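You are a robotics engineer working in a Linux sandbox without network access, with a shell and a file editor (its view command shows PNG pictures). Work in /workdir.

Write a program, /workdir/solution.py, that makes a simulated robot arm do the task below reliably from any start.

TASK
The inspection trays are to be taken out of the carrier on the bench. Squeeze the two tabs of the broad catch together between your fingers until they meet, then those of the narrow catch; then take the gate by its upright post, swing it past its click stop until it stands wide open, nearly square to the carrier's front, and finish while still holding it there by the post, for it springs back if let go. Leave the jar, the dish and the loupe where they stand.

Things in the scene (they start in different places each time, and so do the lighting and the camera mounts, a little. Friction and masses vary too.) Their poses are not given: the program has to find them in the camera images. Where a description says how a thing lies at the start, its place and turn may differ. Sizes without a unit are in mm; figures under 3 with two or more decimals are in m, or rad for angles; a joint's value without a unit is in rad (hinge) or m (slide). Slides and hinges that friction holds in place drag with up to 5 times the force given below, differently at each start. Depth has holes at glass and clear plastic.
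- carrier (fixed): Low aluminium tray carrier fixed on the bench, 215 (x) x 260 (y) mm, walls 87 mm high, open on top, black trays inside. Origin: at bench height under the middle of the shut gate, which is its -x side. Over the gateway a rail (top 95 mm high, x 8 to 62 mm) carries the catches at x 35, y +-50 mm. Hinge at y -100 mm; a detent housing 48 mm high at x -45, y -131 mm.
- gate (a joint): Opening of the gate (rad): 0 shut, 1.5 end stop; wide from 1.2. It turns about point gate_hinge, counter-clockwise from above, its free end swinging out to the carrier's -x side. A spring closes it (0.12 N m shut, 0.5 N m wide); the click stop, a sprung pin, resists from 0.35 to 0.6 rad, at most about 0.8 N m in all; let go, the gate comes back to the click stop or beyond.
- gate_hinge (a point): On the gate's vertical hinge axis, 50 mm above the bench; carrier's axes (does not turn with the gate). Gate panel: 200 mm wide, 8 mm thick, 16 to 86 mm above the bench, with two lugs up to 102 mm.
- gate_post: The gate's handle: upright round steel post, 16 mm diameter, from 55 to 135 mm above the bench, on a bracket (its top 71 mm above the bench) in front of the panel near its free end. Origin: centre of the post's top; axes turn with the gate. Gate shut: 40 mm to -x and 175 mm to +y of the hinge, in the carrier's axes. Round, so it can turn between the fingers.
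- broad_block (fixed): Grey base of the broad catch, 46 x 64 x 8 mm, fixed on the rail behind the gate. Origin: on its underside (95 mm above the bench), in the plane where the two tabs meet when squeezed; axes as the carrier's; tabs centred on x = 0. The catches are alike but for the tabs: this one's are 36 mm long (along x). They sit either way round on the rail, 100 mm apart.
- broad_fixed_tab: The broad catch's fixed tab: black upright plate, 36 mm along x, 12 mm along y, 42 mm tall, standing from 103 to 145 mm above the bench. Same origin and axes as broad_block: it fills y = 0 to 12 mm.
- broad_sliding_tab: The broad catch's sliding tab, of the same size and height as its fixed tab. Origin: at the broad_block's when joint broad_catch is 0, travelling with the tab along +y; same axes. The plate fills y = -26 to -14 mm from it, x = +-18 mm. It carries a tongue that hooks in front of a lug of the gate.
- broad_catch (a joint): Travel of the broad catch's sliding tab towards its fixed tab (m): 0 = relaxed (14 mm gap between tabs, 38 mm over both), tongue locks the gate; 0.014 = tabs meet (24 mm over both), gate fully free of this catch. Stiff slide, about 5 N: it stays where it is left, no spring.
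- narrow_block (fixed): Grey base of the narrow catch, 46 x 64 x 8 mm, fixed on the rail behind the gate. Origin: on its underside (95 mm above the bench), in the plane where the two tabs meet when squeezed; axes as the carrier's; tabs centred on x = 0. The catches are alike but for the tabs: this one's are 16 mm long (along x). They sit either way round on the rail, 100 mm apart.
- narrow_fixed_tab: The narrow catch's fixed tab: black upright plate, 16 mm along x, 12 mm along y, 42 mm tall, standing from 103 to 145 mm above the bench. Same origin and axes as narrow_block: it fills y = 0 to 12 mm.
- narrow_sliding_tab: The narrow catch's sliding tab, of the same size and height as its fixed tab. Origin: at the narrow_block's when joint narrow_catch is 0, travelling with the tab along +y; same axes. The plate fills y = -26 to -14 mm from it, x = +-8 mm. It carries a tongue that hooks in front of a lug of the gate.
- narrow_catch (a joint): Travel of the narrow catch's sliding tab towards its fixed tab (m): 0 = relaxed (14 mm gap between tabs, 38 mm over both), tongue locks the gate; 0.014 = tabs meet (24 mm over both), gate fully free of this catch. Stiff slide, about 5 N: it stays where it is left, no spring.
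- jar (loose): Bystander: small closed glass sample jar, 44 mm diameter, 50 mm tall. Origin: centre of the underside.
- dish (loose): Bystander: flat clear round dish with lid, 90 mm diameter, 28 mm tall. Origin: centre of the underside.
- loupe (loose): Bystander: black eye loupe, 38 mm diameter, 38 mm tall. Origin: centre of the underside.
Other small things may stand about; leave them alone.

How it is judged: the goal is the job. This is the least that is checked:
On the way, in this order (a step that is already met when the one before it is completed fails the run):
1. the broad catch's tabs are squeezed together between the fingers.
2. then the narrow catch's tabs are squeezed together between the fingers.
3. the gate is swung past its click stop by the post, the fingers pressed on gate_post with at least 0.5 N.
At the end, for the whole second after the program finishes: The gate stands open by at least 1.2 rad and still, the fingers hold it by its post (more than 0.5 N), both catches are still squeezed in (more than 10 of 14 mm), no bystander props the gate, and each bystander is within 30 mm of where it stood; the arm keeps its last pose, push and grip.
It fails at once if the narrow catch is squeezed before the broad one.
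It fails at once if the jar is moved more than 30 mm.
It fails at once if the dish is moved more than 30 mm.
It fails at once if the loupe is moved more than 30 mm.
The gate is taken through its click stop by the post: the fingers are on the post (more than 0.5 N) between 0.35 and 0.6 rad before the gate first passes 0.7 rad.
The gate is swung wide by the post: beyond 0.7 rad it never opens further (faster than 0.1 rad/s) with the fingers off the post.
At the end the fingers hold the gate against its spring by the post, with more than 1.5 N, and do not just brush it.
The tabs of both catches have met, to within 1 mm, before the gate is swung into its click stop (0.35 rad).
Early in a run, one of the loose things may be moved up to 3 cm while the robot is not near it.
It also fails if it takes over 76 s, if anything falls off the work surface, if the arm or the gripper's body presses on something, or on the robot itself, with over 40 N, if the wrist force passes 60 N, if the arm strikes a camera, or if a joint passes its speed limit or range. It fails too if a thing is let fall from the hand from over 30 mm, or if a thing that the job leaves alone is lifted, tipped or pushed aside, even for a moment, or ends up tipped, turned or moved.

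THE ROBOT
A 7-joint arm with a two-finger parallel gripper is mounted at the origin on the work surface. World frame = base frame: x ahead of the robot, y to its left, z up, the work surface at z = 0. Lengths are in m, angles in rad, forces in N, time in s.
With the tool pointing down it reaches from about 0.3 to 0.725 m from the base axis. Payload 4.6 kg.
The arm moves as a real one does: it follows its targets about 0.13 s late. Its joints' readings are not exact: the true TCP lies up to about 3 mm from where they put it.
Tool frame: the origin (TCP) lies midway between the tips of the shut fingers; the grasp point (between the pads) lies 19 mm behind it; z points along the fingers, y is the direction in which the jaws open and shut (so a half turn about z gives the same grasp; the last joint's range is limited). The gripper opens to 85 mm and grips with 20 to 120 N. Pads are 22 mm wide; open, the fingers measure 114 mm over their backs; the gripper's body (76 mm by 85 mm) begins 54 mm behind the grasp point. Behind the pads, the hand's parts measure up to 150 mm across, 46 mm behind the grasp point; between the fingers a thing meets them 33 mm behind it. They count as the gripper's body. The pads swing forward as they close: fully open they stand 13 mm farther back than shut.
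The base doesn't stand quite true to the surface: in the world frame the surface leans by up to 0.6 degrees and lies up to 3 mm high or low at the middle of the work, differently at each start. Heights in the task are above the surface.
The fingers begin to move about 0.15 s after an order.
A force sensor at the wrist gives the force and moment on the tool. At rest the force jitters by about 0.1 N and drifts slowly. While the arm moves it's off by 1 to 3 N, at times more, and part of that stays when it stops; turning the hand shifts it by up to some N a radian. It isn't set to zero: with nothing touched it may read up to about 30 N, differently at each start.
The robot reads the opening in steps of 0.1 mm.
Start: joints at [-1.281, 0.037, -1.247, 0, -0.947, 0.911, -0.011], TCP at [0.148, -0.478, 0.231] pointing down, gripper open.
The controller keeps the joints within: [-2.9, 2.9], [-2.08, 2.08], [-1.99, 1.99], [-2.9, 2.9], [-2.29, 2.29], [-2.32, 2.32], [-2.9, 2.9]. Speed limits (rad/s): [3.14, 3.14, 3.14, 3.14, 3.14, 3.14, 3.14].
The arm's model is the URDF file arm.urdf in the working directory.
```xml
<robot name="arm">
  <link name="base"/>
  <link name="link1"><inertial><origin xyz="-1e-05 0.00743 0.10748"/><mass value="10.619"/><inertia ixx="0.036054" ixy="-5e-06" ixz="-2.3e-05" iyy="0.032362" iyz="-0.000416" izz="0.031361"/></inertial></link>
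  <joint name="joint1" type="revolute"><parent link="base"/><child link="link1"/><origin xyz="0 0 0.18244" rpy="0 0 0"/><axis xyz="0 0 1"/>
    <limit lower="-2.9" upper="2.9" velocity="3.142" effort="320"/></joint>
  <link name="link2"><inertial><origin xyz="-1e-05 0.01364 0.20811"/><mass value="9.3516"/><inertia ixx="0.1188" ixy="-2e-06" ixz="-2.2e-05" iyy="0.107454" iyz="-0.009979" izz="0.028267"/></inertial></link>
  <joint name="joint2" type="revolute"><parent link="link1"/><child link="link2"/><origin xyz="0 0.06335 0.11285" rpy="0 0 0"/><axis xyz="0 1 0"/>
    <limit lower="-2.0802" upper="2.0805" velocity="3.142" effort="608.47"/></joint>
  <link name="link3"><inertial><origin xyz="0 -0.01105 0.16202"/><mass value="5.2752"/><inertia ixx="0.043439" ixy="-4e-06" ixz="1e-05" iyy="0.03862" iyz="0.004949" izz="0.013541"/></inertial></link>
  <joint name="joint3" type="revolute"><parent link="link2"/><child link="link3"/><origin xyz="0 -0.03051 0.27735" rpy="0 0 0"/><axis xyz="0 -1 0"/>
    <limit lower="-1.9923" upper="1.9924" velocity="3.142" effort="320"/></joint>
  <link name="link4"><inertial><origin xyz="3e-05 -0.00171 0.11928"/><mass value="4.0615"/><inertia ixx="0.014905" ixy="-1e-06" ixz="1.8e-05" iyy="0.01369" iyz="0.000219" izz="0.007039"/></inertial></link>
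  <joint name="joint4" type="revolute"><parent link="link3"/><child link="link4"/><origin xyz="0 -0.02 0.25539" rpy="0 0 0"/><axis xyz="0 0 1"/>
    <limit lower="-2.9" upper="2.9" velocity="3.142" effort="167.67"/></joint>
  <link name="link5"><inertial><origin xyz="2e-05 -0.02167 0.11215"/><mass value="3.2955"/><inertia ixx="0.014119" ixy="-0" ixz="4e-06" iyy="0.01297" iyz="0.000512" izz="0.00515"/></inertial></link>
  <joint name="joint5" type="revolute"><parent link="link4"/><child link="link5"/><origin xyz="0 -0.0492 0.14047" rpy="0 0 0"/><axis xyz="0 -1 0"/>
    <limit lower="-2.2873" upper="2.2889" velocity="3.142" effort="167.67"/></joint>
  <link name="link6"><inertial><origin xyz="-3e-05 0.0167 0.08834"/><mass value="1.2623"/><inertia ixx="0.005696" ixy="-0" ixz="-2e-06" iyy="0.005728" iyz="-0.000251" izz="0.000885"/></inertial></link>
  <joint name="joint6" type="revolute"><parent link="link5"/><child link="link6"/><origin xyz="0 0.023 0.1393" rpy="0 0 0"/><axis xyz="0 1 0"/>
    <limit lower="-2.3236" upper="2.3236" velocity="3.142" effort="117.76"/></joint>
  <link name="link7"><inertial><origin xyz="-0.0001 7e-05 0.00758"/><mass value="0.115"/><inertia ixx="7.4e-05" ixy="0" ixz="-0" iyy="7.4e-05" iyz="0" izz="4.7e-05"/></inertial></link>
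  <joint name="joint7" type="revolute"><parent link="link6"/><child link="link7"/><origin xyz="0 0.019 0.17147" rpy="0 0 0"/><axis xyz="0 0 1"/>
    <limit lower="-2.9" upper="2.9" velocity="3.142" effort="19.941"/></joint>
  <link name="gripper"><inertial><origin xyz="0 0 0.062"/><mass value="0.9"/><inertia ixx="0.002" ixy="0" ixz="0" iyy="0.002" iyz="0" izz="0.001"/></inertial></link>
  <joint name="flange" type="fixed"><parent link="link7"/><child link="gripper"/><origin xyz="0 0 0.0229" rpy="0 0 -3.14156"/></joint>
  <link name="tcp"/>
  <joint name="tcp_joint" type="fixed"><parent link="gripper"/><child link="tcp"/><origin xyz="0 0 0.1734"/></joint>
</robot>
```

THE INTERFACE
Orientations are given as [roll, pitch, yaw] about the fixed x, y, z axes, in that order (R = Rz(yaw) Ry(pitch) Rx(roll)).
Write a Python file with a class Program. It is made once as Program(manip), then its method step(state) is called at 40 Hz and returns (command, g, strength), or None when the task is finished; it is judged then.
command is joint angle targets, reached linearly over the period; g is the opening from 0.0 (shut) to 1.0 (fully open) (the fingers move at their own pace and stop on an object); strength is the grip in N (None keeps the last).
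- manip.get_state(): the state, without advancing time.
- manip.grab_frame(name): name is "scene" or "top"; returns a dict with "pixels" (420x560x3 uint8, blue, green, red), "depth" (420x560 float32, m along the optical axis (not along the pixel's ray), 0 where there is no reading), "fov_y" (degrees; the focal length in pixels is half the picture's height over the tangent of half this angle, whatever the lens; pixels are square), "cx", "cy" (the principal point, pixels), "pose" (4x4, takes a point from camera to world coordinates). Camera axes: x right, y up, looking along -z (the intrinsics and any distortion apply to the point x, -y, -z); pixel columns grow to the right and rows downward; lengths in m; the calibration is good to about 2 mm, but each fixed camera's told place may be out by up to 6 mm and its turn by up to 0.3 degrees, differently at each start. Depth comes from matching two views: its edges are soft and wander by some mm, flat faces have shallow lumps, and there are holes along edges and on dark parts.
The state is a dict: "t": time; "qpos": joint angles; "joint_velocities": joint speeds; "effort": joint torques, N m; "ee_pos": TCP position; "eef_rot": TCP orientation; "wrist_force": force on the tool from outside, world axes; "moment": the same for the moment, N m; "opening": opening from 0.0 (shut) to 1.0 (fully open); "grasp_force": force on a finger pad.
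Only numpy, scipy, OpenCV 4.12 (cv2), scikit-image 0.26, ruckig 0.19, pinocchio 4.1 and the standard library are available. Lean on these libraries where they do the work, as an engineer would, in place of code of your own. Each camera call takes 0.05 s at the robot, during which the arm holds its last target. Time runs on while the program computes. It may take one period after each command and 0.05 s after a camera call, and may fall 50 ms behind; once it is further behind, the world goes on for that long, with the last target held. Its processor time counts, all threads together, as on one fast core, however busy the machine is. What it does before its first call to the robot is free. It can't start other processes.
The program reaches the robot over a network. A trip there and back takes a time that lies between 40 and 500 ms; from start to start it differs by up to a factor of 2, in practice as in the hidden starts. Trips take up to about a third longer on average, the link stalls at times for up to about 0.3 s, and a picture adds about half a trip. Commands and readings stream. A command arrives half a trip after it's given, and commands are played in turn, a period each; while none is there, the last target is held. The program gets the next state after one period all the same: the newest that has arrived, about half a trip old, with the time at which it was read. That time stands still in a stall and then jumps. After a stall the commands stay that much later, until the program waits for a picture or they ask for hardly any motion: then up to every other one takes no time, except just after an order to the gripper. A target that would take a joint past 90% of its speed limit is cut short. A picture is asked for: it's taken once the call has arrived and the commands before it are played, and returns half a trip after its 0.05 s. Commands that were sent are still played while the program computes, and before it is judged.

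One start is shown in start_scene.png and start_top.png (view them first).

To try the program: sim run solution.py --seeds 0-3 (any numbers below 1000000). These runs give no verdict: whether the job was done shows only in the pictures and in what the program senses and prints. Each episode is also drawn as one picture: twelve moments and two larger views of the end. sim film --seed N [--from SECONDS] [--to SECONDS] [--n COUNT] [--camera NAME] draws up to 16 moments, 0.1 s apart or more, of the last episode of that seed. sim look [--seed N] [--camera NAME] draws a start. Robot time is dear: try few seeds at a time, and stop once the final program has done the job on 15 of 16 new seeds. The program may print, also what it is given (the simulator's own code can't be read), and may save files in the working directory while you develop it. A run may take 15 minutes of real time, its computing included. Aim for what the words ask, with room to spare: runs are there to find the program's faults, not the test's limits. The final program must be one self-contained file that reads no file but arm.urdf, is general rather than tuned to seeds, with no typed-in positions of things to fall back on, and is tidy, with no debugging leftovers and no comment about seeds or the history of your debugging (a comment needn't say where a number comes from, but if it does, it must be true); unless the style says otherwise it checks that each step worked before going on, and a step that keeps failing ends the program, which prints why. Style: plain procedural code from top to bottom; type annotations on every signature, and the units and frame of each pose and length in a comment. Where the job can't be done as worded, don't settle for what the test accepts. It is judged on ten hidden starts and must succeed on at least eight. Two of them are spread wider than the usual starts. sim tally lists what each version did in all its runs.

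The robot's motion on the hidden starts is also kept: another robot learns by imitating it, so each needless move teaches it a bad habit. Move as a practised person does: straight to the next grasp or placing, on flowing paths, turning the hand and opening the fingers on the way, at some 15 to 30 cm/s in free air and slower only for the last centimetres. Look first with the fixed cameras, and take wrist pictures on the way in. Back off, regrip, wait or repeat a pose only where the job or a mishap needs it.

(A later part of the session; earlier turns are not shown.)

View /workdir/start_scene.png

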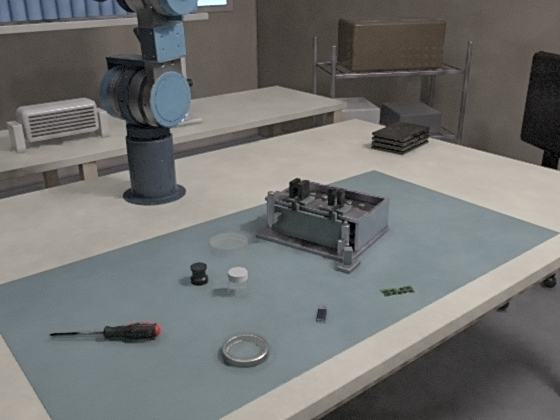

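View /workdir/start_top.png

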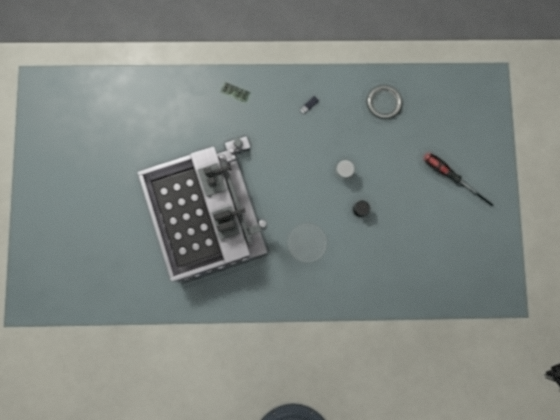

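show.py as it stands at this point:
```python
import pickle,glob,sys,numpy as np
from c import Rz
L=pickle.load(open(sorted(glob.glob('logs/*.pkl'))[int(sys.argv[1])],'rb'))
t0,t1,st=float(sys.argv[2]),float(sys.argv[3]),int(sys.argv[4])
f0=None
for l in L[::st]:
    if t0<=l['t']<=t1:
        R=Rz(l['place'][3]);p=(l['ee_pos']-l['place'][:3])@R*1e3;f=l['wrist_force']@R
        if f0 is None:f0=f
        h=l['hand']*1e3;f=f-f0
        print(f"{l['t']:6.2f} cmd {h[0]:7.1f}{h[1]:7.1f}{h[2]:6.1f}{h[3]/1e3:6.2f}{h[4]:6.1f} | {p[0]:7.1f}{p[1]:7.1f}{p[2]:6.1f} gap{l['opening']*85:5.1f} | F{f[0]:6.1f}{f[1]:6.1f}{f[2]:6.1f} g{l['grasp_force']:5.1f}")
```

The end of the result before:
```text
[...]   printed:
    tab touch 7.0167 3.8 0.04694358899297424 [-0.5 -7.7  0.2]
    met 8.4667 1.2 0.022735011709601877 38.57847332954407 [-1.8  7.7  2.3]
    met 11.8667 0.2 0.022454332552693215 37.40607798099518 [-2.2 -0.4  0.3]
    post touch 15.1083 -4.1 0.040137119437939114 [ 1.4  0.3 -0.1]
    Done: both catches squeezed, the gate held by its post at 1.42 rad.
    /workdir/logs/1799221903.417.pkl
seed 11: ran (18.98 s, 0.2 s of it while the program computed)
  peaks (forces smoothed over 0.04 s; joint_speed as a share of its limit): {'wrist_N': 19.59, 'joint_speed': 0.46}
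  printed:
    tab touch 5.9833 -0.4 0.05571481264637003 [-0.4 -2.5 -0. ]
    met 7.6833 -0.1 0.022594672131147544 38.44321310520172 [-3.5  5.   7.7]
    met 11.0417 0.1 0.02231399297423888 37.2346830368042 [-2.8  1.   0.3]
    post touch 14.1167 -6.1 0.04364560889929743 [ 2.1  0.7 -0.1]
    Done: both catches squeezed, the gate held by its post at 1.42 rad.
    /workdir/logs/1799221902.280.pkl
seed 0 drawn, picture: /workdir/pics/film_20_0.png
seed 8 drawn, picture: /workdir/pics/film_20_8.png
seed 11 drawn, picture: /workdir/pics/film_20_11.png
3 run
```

```bash
cd /workdir; python show.py -1 6.8 12.2 3 | awk 'NR<26||NR>42'; echo; python show.py -2 5.8 8 3;echo;  python show.py -2 13.8 18 4
```

View /workdir/pics/film_20_8.png

View /workdir/pics/film_20_11.png

```text
  6.84 cmd    35.0  -47.0 120.5  0.00  39.9 |    35.0  -47.0 118.9 gap 50.4 | F   0.0   0.0   0.0 g  0.0
  6.91 cmd    35.0  -47.0 120.6  0.00  38.6 |    35.0  -47.0 119.2 gap 49.1 | F  -0.0  -0.1   0.1 g  0.0
  6.97 cmd    35.0  -47.0 120.8  0.00  37.1 |    35.0  -47.0 119.5 gap 47.6 | F   0.0  -0.2   0.2 g  0.0
  7.06 cmd    35.0  -51.0 120.8  0.00  37.0 |    35.1  -51.3 120.1 gap 45.2 | F  -1.0 -12.6  -4.3 g  6.0
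  7.13 cmd    35.0  -52.2 121.0  0.00  35.1 |    35.0  -51.6 120.4 gap 42.9 | F   0.0 -12.3  -3.6 g  6.0
  7.22 cmd    35.0  -53.9 121.3  0.00  32.1 |    35.1  -51.8 120.7 gap 40.6 | F  -1.3 -11.6  -2.6 g  6.0
  7.29 cmd    34.9  -54.8 121.4  0.00  30.1 |    35.1  -51.9 120.8 gap 39.9 | F  -1.2 -12.1  -4.5 g  6.0
  7.37 cmd    34.9  -54.5 121.5  0.00  29.2 |    35.1  -52.0 121.0 gap 38.3 | F  -2.2 -11.7  -3.1 g  6.0
  7.44 cmd    34.9  -54.2 121.5  0.00  28.4 |    35.1  -52.2 121.2 gap 37.2 | F  -1.7 -11.8 -10.4 g  5.9
  7.51 cmd    34.8  -53.9 121.5  0.00  27.6 |    35.1  -52.3 121.2 gap 36.9 | F  -2.2 -10.8  -7.6 g  5.4
  7.59 cmd    34.8  -53.5 121.5  0.00  26.8 |    35.2  -53.6 121.6 gap 34.5 | F  -2.3  -9.1  -5.0 g  4.3
  7.66 cmd    34.9  -53.0 121.6  0.00  26.0 |    35.1  -53.4 121.9 gap 32.1 | F   8.7  10.3   8.5 g 17.1
  7.73 cmd    34.9  -52.2 121.7  0.00  25.3 |    35.1  -52.5 122.0 gap 30.5 | F   2.8  16.5  10.3 g 20.2
  7.81 cmd    35.0  -51.3 121.8  0.00  24.5 |    35.1  -52.1 122.0 gap 29.6 | F   3.2  19.6  16.0 g 21.9
  7.89 cmd    35.1  -50.6 121.9  0.00  24.0 |    35.1  -51.7 122.1 gap 28.8 | F   3.9  18.7   9.4 g 21.4
  7.96 cmd    35.1  -50.3 122.0  0.00  23.0 |    35.1  -51.3 122.2 gap 27.9 | F   4.6  18.2   9.2 g 21.1
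  8.04 cmd    35.2  -49.9 122.0  0.00  20.0 |    35.1  -50.8 122.2 gap 27.1 | F   2.9  16.4   8.4 g 20.3
  8.11 cmd    35.3  -49.7 122.0  0.00  17.0 |    35.2  -50.4 122.3 gap 26.4 | F   2.3  14.6   7.2 g 19.3
  8.19 cmd    35.3  -49.4 122.1  0.00  16.0 |    35.2  -50.0 122.4 gap 25.4 | F   0.5  11.0   4.1 g 17.4
  8.27 cmd    35.3  -49.3 122.1  0.00  16.0 |    35.2  -49.6 122.4 gap 24.7 | F   0.2   8.6   2.4 g 16.3
  8.34 cmd    35.3  -49.1 122.1  0.00  16.0 |    35.2  -49.4 122.4 gap 24.3 | F  -1.1   5.4   0.0 g 14.8
  8.42 cmd    35.3  -48.9 122.1  0.00  16.0 |    35.2  -48.9 122.6 gap 22.9 | F  -1.6  11.7   9.5 g 33.2
  8.49 cmd    35.3  -50.1 122.1  0.00  52.0 |    35.2  -50.0 122.6 gap 22.7 | F  -1.6   5.8   0.9 g 37.9
  8.57 cmd    35.3  -50.1 122.1  0.00  52.0 |    35.2  -50.0 122.6 gap 22.7 | F  -1.8   5.4   0.1 g 37.3
  8.63 cmd    35.3  -50.1 122.6  0.00  52.0 |    35.2  -50.0 122.6 gap 22.7 | F  -1.5   4.1  -0.4 g 37.2
  9.99 cmd    35.0   43.0 119.8  0.00  52.0 |    35.2   41.7 154.1 gap 52.1 | F  -0.1   0.0   0.3 g  0.0
 10.06 cmd    35.0   43.0 118.7  0.00  52.0 |    35.0   42.9 147.1 gap 52.1 | F   0.3  -0.1  -0.2 g  0.0
 10.14 cmd    35.0   43.0 118.5  0.00  52.0 |    34.9   43.0 138.7 gap 52.1 | F   0.5  -0.5   0.8 g  0.0
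 10.22 cmd    35.0   43.0 118.5  0.00  52.0 |    34.9   43.0 131.6 gap 52.1 | F   0.2  -0.1   0.0 g  0.0
 10.28 cmd    35.0   43.0 118.6  0.00  51.6 |    34.9   43.1 126.2 gap 52.1 | F   0.5  -0.7   1.2 g  0.0
 10.36 cmd    35.0   42.9 119.1  0.00  49.0 |    34.9   43.1 122.0 gap 52.1 | F   0.4  -0.2  -0.1 g  0.0
 10.44 cmd    35.0   42.8 119.6  0.00  46.0 |    34.9   43.1 119.7 gap 52.1 | F   0.2  -0.0   0.2 g  0.0
 10.51 cmd    35.0   42.7 120.0  0.00  43.0 |    34.9   43.0 119.0 gap 52.1 | F   0.2  -0.2   0.2 g  0.0
 10.58 cmd    35.0   42.6 120.4  0.00  40.0 |    35.0   42.9 118.9 gap 52.1 | F   0.1  -0.2   0.4 g  0.0
 10.67 cmd    35.0   42.6 120.8  0.00  37.2 |    35.0   42.9 118.8 gap 51.1 | F   0.3  -0.2   0.5 g  0.0
 10.73 cmd    35.0   43.4 121.0  0.00  35.4 |    35.0   42.9 118.8 gap 48.7 | F   0.1  -0.0   0.4 g  0.0
 10.82 cmd    35.0   44.3 121.1  0.00  33.7 |    35.0   42.8 119.3 gap 45.3 | F   0.2  -0.0   0.3 g  0.0
 10.89 cmd    35.0   45.3 121.3  0.00  32.1 |    35.1   42.6 119.9 gap 42.4 | F   0.1  -0.1   0.1 g  0.0
 10.97 cmd    35.0   46.2 121.4  0.00  30.5 |    35.1   42.6 120.2 gap 39.4 | F   0.0  -0.0   0.4 g  0.0
 11.02 cmd    35.0   47.2 121.6  0.00  28.9 |    35.1   42.9 120.4 gap 37.6 | F   2.9   9.1  -0.3 g  4.6
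 11.02 cmd    35.1   48.3 121.7  0.00  27.2 |    35.1   42.9 120.4 gap 37.6 | F   2.9   9.1  -0.3 g  4.6
 11.02 cmd    35.1   49.5 121.8  0.00  25.6 |    35.1   42.9 120.4 gap 37.6 | F   2.9   9.1  -0.3 g  4.6
 11.26 cmd    35.2   50.3 121.8  0.00  24.2 |    35.0   45.5 121.2 gap 32.1 | F   2.2   1.2  -5.4 g 12.7
 11.33 cmd    35.2   50.5 121.8  0.00  24.0 |    35.0   46.3 121.3 gap 30.6 | F   3.4   3.7  -4.0 g 13.8
 11.42 cmd    35.2   50.4 121.8  0.00  21.0 |    35.0   46.6 121.4 gap 30.2 | F  -0.4  -5.5  -9.9 g  9.2
 11.49 cmd    35.2   50.3 121.7  0.00  18.0 |    35.0   47.4 121.6 gap 28.6 | F  -0.3  -7.4 -10.9 g  8.4
 11.57 cmd    35.2   50.2 121.7  0.00  16.0 |    35.1   48.3 121.8 gap 26.9 | F  -1.1  -9.1 -11.5 g  7.5
 11.64 cmd    35.2   50.1 121.6  0.00  16.0 |    35.1   49.1 121.9 gap 25.4 | F  -1.1  -8.2 -11.1 g  7.9
 11.71 cmd    35.2   49.9 121.5  0.00  16.0 |    35.1   49.6 121.9 gap 24.3 | F  -1.3  -6.3  -9.3 g  8.6
 11.78 cmd    35.1   49.9 121.5  0.00  16.0 |    35.1   49.8 121.9 gap 23.6 | F  -1.5   5.5   3.7 g 14.5
 11.87 cmd    35.1   49.7 121.5  0.00  52.0 |    35.1   50.0 122.1 gap 22.5 | F  -2.1  -0.3   1.0 g 37.4
 11.93 cmd    35.1   49.7 121.5  0.00  52.0 |    35.1   50.0 122.1 gap 22.5 | F  -2.1  -0.4   0.7 g 37.4
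 12.00 cmd    35.1   49.7 121.7  0.00  52.0 |    35.1   50.0 122.1 gap 22.5 | F  -2.3   0.2   6.4 g 38.2
 12.08 cmd    35.1   49.7 123.2  0.00  52.0 |    35.1   50.0 122.1 gap 22.5 | F  -3.4   2.8  10.3 g 39.5
 12.16 cmd    35.1   49.7 127.5  0.00  52.0 |    35.1   50.0 122.1 gap 22.5 | F  -3.4   3.3  10.5 g 39.6

  5.83 cmd    35.0  -47.0 119.1  0.00  48.7 |    35.0  -47.0 117.2 gap 59.2 | F   0.0   0.0   0.0 g  0.0
  5.92 cmd    35.0  -47.0 119.5  0.00  46.6 |    35.0  -47.0 117.6 gap 57.1 | F   0.2  -0.1  -0.0 g  0.0
  5.98 cmd    35.0  -46.6 119.7  0.00  45.4 |    35.0  -46.6 118.0 gap 55.6 | F  -0.3  -2.6   0.0 g  1.3
  6.07 cmd    35.0  -47.0 119.7  0.00  44.9 |    35.0  -47.4 118.6 gap 53.0 | F  -0.4 -11.6  -2.0 g  5.7
  6.14 cmd    34.9  -48.5 120.1  0.00  42.4 |    35.1  -47.7 119.0 gap 50.9 | F  -1.8 -11.4  -0.7 g  5.8
  6.22 cmd    34.9  -50.2 120.5  0.00  39.4 |    35.1  -47.7 119.2 gap 50.1 | F  -0.9 -11.2  -2.6 g  5.7
  6.28 cmd    34.9  -51.9 120.8  0.00  36.4 |    35.1  -47.7 119.4 gap 48.8 | F  -0.9 -11.2  -4.0 g  5.7
  6.37 cmd    34.9  -53.6 121.1  0.00  33.4 |    35.1  -47.7 119.8 gap 46.6 | F  -1.5 -11.2  -1.1 g  5.8
  6.44 cmd    34.9  -55.1 121.4  0.00  30.6 |    35.0  -47.8 120.1 gap 45.5 | F   1.2  -9.1  -9.8 g  4.7
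  6.52 cmd    34.9  -55.0 121.4  0.00  29.5 |    34.9  -48.3 120.2 gap 44.8 | F   2.0  -8.3  -5.0 g  4.4
  6.59 cmd    34.9  -54.7 121.5  0.00  28.7 |    34.9  -49.6 120.8 gap 42.1 | F   0.6  -8.3  -2.6 g  4.4
  6.67 cmd    34.9  -54.3 121.5  0.00  27.9 |    34.9  -51.2 121.3 gap 39.2 | F   0.2  -6.5  -1.0 g  3.5
  6.74 cmd    34.9  -53.8 121.6  0.00  27.2 |    34.9  -52.8 121.7 gap 36.1 | F   0.5  -5.2   0.7 g  2.8
  6.82 cmd    34.9  -53.4 121.6  0.00  26.4 |    34.9  -54.3 122.1 gap 33.1 | F  -0.3  -5.5   2.8 g  3.2
  6.89 cmd    35.0  -52.7 121.7  0.00  25.6 |    34.9  -54.0 122.3 gap 30.9 | F  -0.5  10.5  11.4 g 16.6
  6.97 cmd    34.9  -52.0 121.8  0.00  24.8 |    34.9  -53.5 122.3 gap 29.8 | F  -2.2  13.9  15.8 g 18.4
  7.04 cmd    34.8  -51.2 121.9  0.00  24.1 |    34.9  -53.1 122.4 gap 29.1 | F  -3.5  15.1  10.8 g 18.7
  7.12 cmd    34.8  -50.9 122.0  0.00  24.0 |    34.9  -52.7 122.5 gap 28.2 | F  -1.2  12.6   8.8 g 17.6
  7.19 cmd    34.7  -50.7 122.1  0.00  22.0 |    34.9  -52.3 122.5 gap 27.5 | F  -2.2  12.5   9.1 g 17.4
  7.27 cmd    34.7  -50.5 122.1  0.00  19.0 |    34.9  -51.9 122.6 gap 26.7 | F  -1.9  10.3   7.9 g 16.4
  7.34 cmd    34.7  -50.3 122.1  0.00  16.0 |    34.9  -51.5 122.7 gap 25.8 | F  -2.1   7.8   6.2 g 15.1
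  7.42 cmd    34.6  -50.2 122.2  0.00  16.0 |    34.9  -51.0 122.7 gap 25.0 | F  -1.8   5.7   4.8 g 14.2
  7.49 cmd    34.6  -50.1 122.2  0.00  16.0 |    34.9  -50.7 122.7 gap 24.4 | F  -1.7   4.0   4.5 g 13.3
  7.57 cmd    34.5  -50.0 122.2  0.00  16.0 |    34.9  -50.6 122.8 gap 24.3 | F  -2.8   2.5   5.9 g 12.6
  7.65 cmd    34.5  -49.9 122.2  0.00  16.0 |    34.9  -50.1 123.0 gap 22.6 | F  -2.3   3.6   3.9 g 37.6
  7.72 cmd    34.5  -49.8 122.3  0.00  52.0 |    34.9  -50.0 123.0 gap 22.6 | F  -2.6   4.7   7.4 g 38.3
  7.78 cmd    34.5  -49.8 122.3  0.00  52.0 |    34.9  -50.0 123.0 gap 22.6 | F  -1.9   4.1   6.6 g 37.9
  7.87 cmd    34.5  -49.8 122.7  0.00  52.0 |    34.9  -50.0 123.0 gap 22.6 | F  -1.9   2.9   5.7 g 37.6
  7.94 cmd    34.5  -49.8 124.9  0.00  52.0 |    34.9  -50.0 123.0 gap 22.6 | F  -1.3   2.7   5.1 g 37.3

 13.82 cmd   -47.8   73.2 107.1 -1.35  42.2 |   -47.8   73.2 104.8 gap 56.6 | F   0.0   0.0   0.0 g  0.0
 13.92 cmd   -47.8   73.2 107.7 -1.35  37.7 |   -47.7   73.2 104.9 gap 52.1 | F   0.3  -0.1  -0.1 g  0.0
 14.02 cmd   -47.8   73.2 108.2 -1.35  33.2 |   -47.7   73.2 105.7 gap 47.6 | F   0.5   0.1   0.3 g  0.0
 14.12 cmd   -54.0   73.2 108.6 -1.35  28.9 |   -53.7   73.1 106.7 gap 43.1 | F   2.4   0.8   0.2 g  0.3
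 14.22 cmd   -54.0   73.2 108.9 -1.35  24.9 |   -53.8   73.1 107.5 gap 38.6 | F   1.6   0.2   0.1 g  0.2
 14.32 cmd   -54.0   73.2 109.1 -1.35  20.9 |   -53.9   73.1 108.1 gap 34.0 | F   1.7   0.4  -0.1 g  0.3
 14.42 cmd   -53.9   73.2 109.2 -1.35  16.9 |   -53.9   73.2 108.5 gap 29.6 | F   1.5   0.5   0.2 g  0.3
 14.53 cmd   -53.9   73.2 109.2 -1.35  12.9 |   -53.9   73.2 108.9 gap 25.3 | F  -0.0  -0.0   0.3 g  0.0
 14.62 cmd   -53.9   73.2 109.2 -1.35   8.9 |   -53.9   73.2 109.1 gap 21.6 | F   1.8   0.4   0.2 g  0.4
 14.72 cmd   -53.8   73.3 109.2 -1.35   8.0 |   -53.9   73.2 109.2 gap 17.5 | F   2.0   0.5   0.5 g  0.4
 14.82 cmd   -53.8   73.3 109.2 -1.35   8.0 |   -53.9   73.1 109.3 gap 15.0 | F   1.0   0.6   1.0 g 26.5
 14.92 cmd   -53.9   73.2 109.2 -1.35   8.0 |   -53.9   73.2 109.3 gap 15.0 | F   1.1   0.4   1.0 g 26.5
 15.01 cmd   -54.8   73.0 109.2 -1.34   8.0 |   -53.9   73.2 109.3 gap 15.0 | F   1.0   0.5   0.9 g 26.5
 15.11 cmd   -58.0   71.9 109.2 -1.32   8.0 |   -53.9   73.2 109.3 gap 15.0 | F   1.0   0.5   0.9 g 26.4
 15.11 cmd   -64.9   69.5 109.2 -1.28   8.0 |   -53.9   73.2 109.3 gap 15.0 | F   1.0   0.5   0.9 g 26.4
 15.32 cmd   -75.1   65.1 109.2 -1.22   8.0 |   -54.9   72.9 109.4 gap 15.0 | F   2.2  -3.8  -7.2 g 25.6
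 15.42 cmd   -87.2   59.0 109.2 -1.15   8.0 |   -55.8   72.6 109.4 gap 15.0 | F   2.3  -3.0  -6.7 g 25.6
 15.52 cmd   -99.5   51.4 109.1 -1.07   8.0 |   -59.1   71.5 109.4 gap 15.0 | F   2.5  -2.4  -6.1 g 25.8
 15.62 cmd  -111.2   42.9 109.1 -0.99   8.0 |   -66.2   68.8 109.4 gap 15.0 | F   3.2  -2.3  -5.5 g 25.8
 15.71 cmd  -122.2   33.5 109.0 -0.91   8.0 |   -75.4   64.9 109.4 gap 15.0 | F   2.3  -1.1  -4.2 g 25.8
 15.82 cmd  -132.5   23.3 109.0 -0.83   8.0 |   -88.3   58.4 109.4 gap 15.0 | F   1.9   0.0  -3.8 g 26.0
 15.92 cmd  -141.9   12.3 109.0 -0.75   8.0 |  -100.4   50.9 109.4 gap 15.0 | F   1.3   1.5  -2.7 g 26.1
 16.02 cmd  -150.4    0.6 109.0 -0.67   8.0 |  -112.0   42.6 109.4 gap 15.0 | F   4.0   2.7  -0.5 g 26.3
 16.12 cmd  -157.9  -11.7 109.0 -0.59   8.0 |  -122.9   33.2 109.4 gap 15.0 | F   2.6   3.2  -0.7 g 26.4
 16.22 cmd  -164.5  -24.7 109.0 -0.51   8.0 |  -133.2   23.0 109.4 gap 15.0 | F   4.5  -0.3   0.8 g 26.5
 16.32 cmd  -169.9  -38.1 109.0 -0.43   8.0 |  -142.5   11.9 109.4 gap 15.0 | F   2.1   0.5   5.5 g 26.9
 16.42 cmd  -174.3  -51.8 109.0 -0.35   8.0 |  -150.9    0.1 109.5 gap 15.0 | F   1.2   2.2   5.4 g 26.9
 16.52 cmd  -177.6  -65.9 109.1 -0.27   8.0 |  -158.4  -12.3 109.6 gap 15.0 | F  -0.9   2.0   6.9 g 27.0
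 16.62 cmd  -179.7  -80.1 109.1 -0.19   8.0 |  -164.9  -25.1 109.6 gap 15.0 | F   1.2   3.9   6.5 g 27.1
 16.72 cmd  -180.7  -93.2 109.2 -0.11   8.0 |  -170.3  -38.4 109.7 gap 15.0 | F  -0.8   3.8   8.8 g 27.2
 16.82 cmd  -180.8 -103.5 109.2 -0.06   8.0 |  -174.6  -52.1 109.8 gap 15.0 | F  -1.1   3.1   7.9 g 27.3
 16.91 cmd  -180.6 -109.9 109.3 -0.02   8.0 |  -177.6  -65.0 109.8 gap 15.0 | F   0.2   3.3   9.0 g 27.3
 17.02 cmd  -180.4 -112.7 109.3 -0.01   8.0 |  -179.9  -80.2 109.9 gap 15.0 | F  -1.8   1.8   8.6 g 27.3
 17.12 cmd  -180.4 -113.3 109.4 -0.00   8.0 |  -180.9  -92.9 110.0 gap 15.0 | F  -0.8   2.8   9.1 g 27.4
 17.21 cmd  -180.4 -113.4 109.5 -0.00   8.0 |  -181.0 -102.1 110.0 gap 15.0 | F  -0.2   2.4   9.0 g 27.4
 17.32 cmd  -180.4 -113.4 109.5 -0.00   8.0 |  -180.8 -108.9 110.1 gap 15.0 | F   1.2   2.9   8.9 g 27.3
 17.41 cmd  -180.4 -113.4 109.5 -0.00   8.0 |  -180.6 -111.6 110.1 gap 15.0 | F   1.8   2.7   8.5 g 27.3
 17.52 cmd  -180.4 -113.4 109.5 -0.00   8.0 |  -180.6 -112.5 110.1 gap 15.0 | F   2.4   2.6   6.5 g 27.1
```

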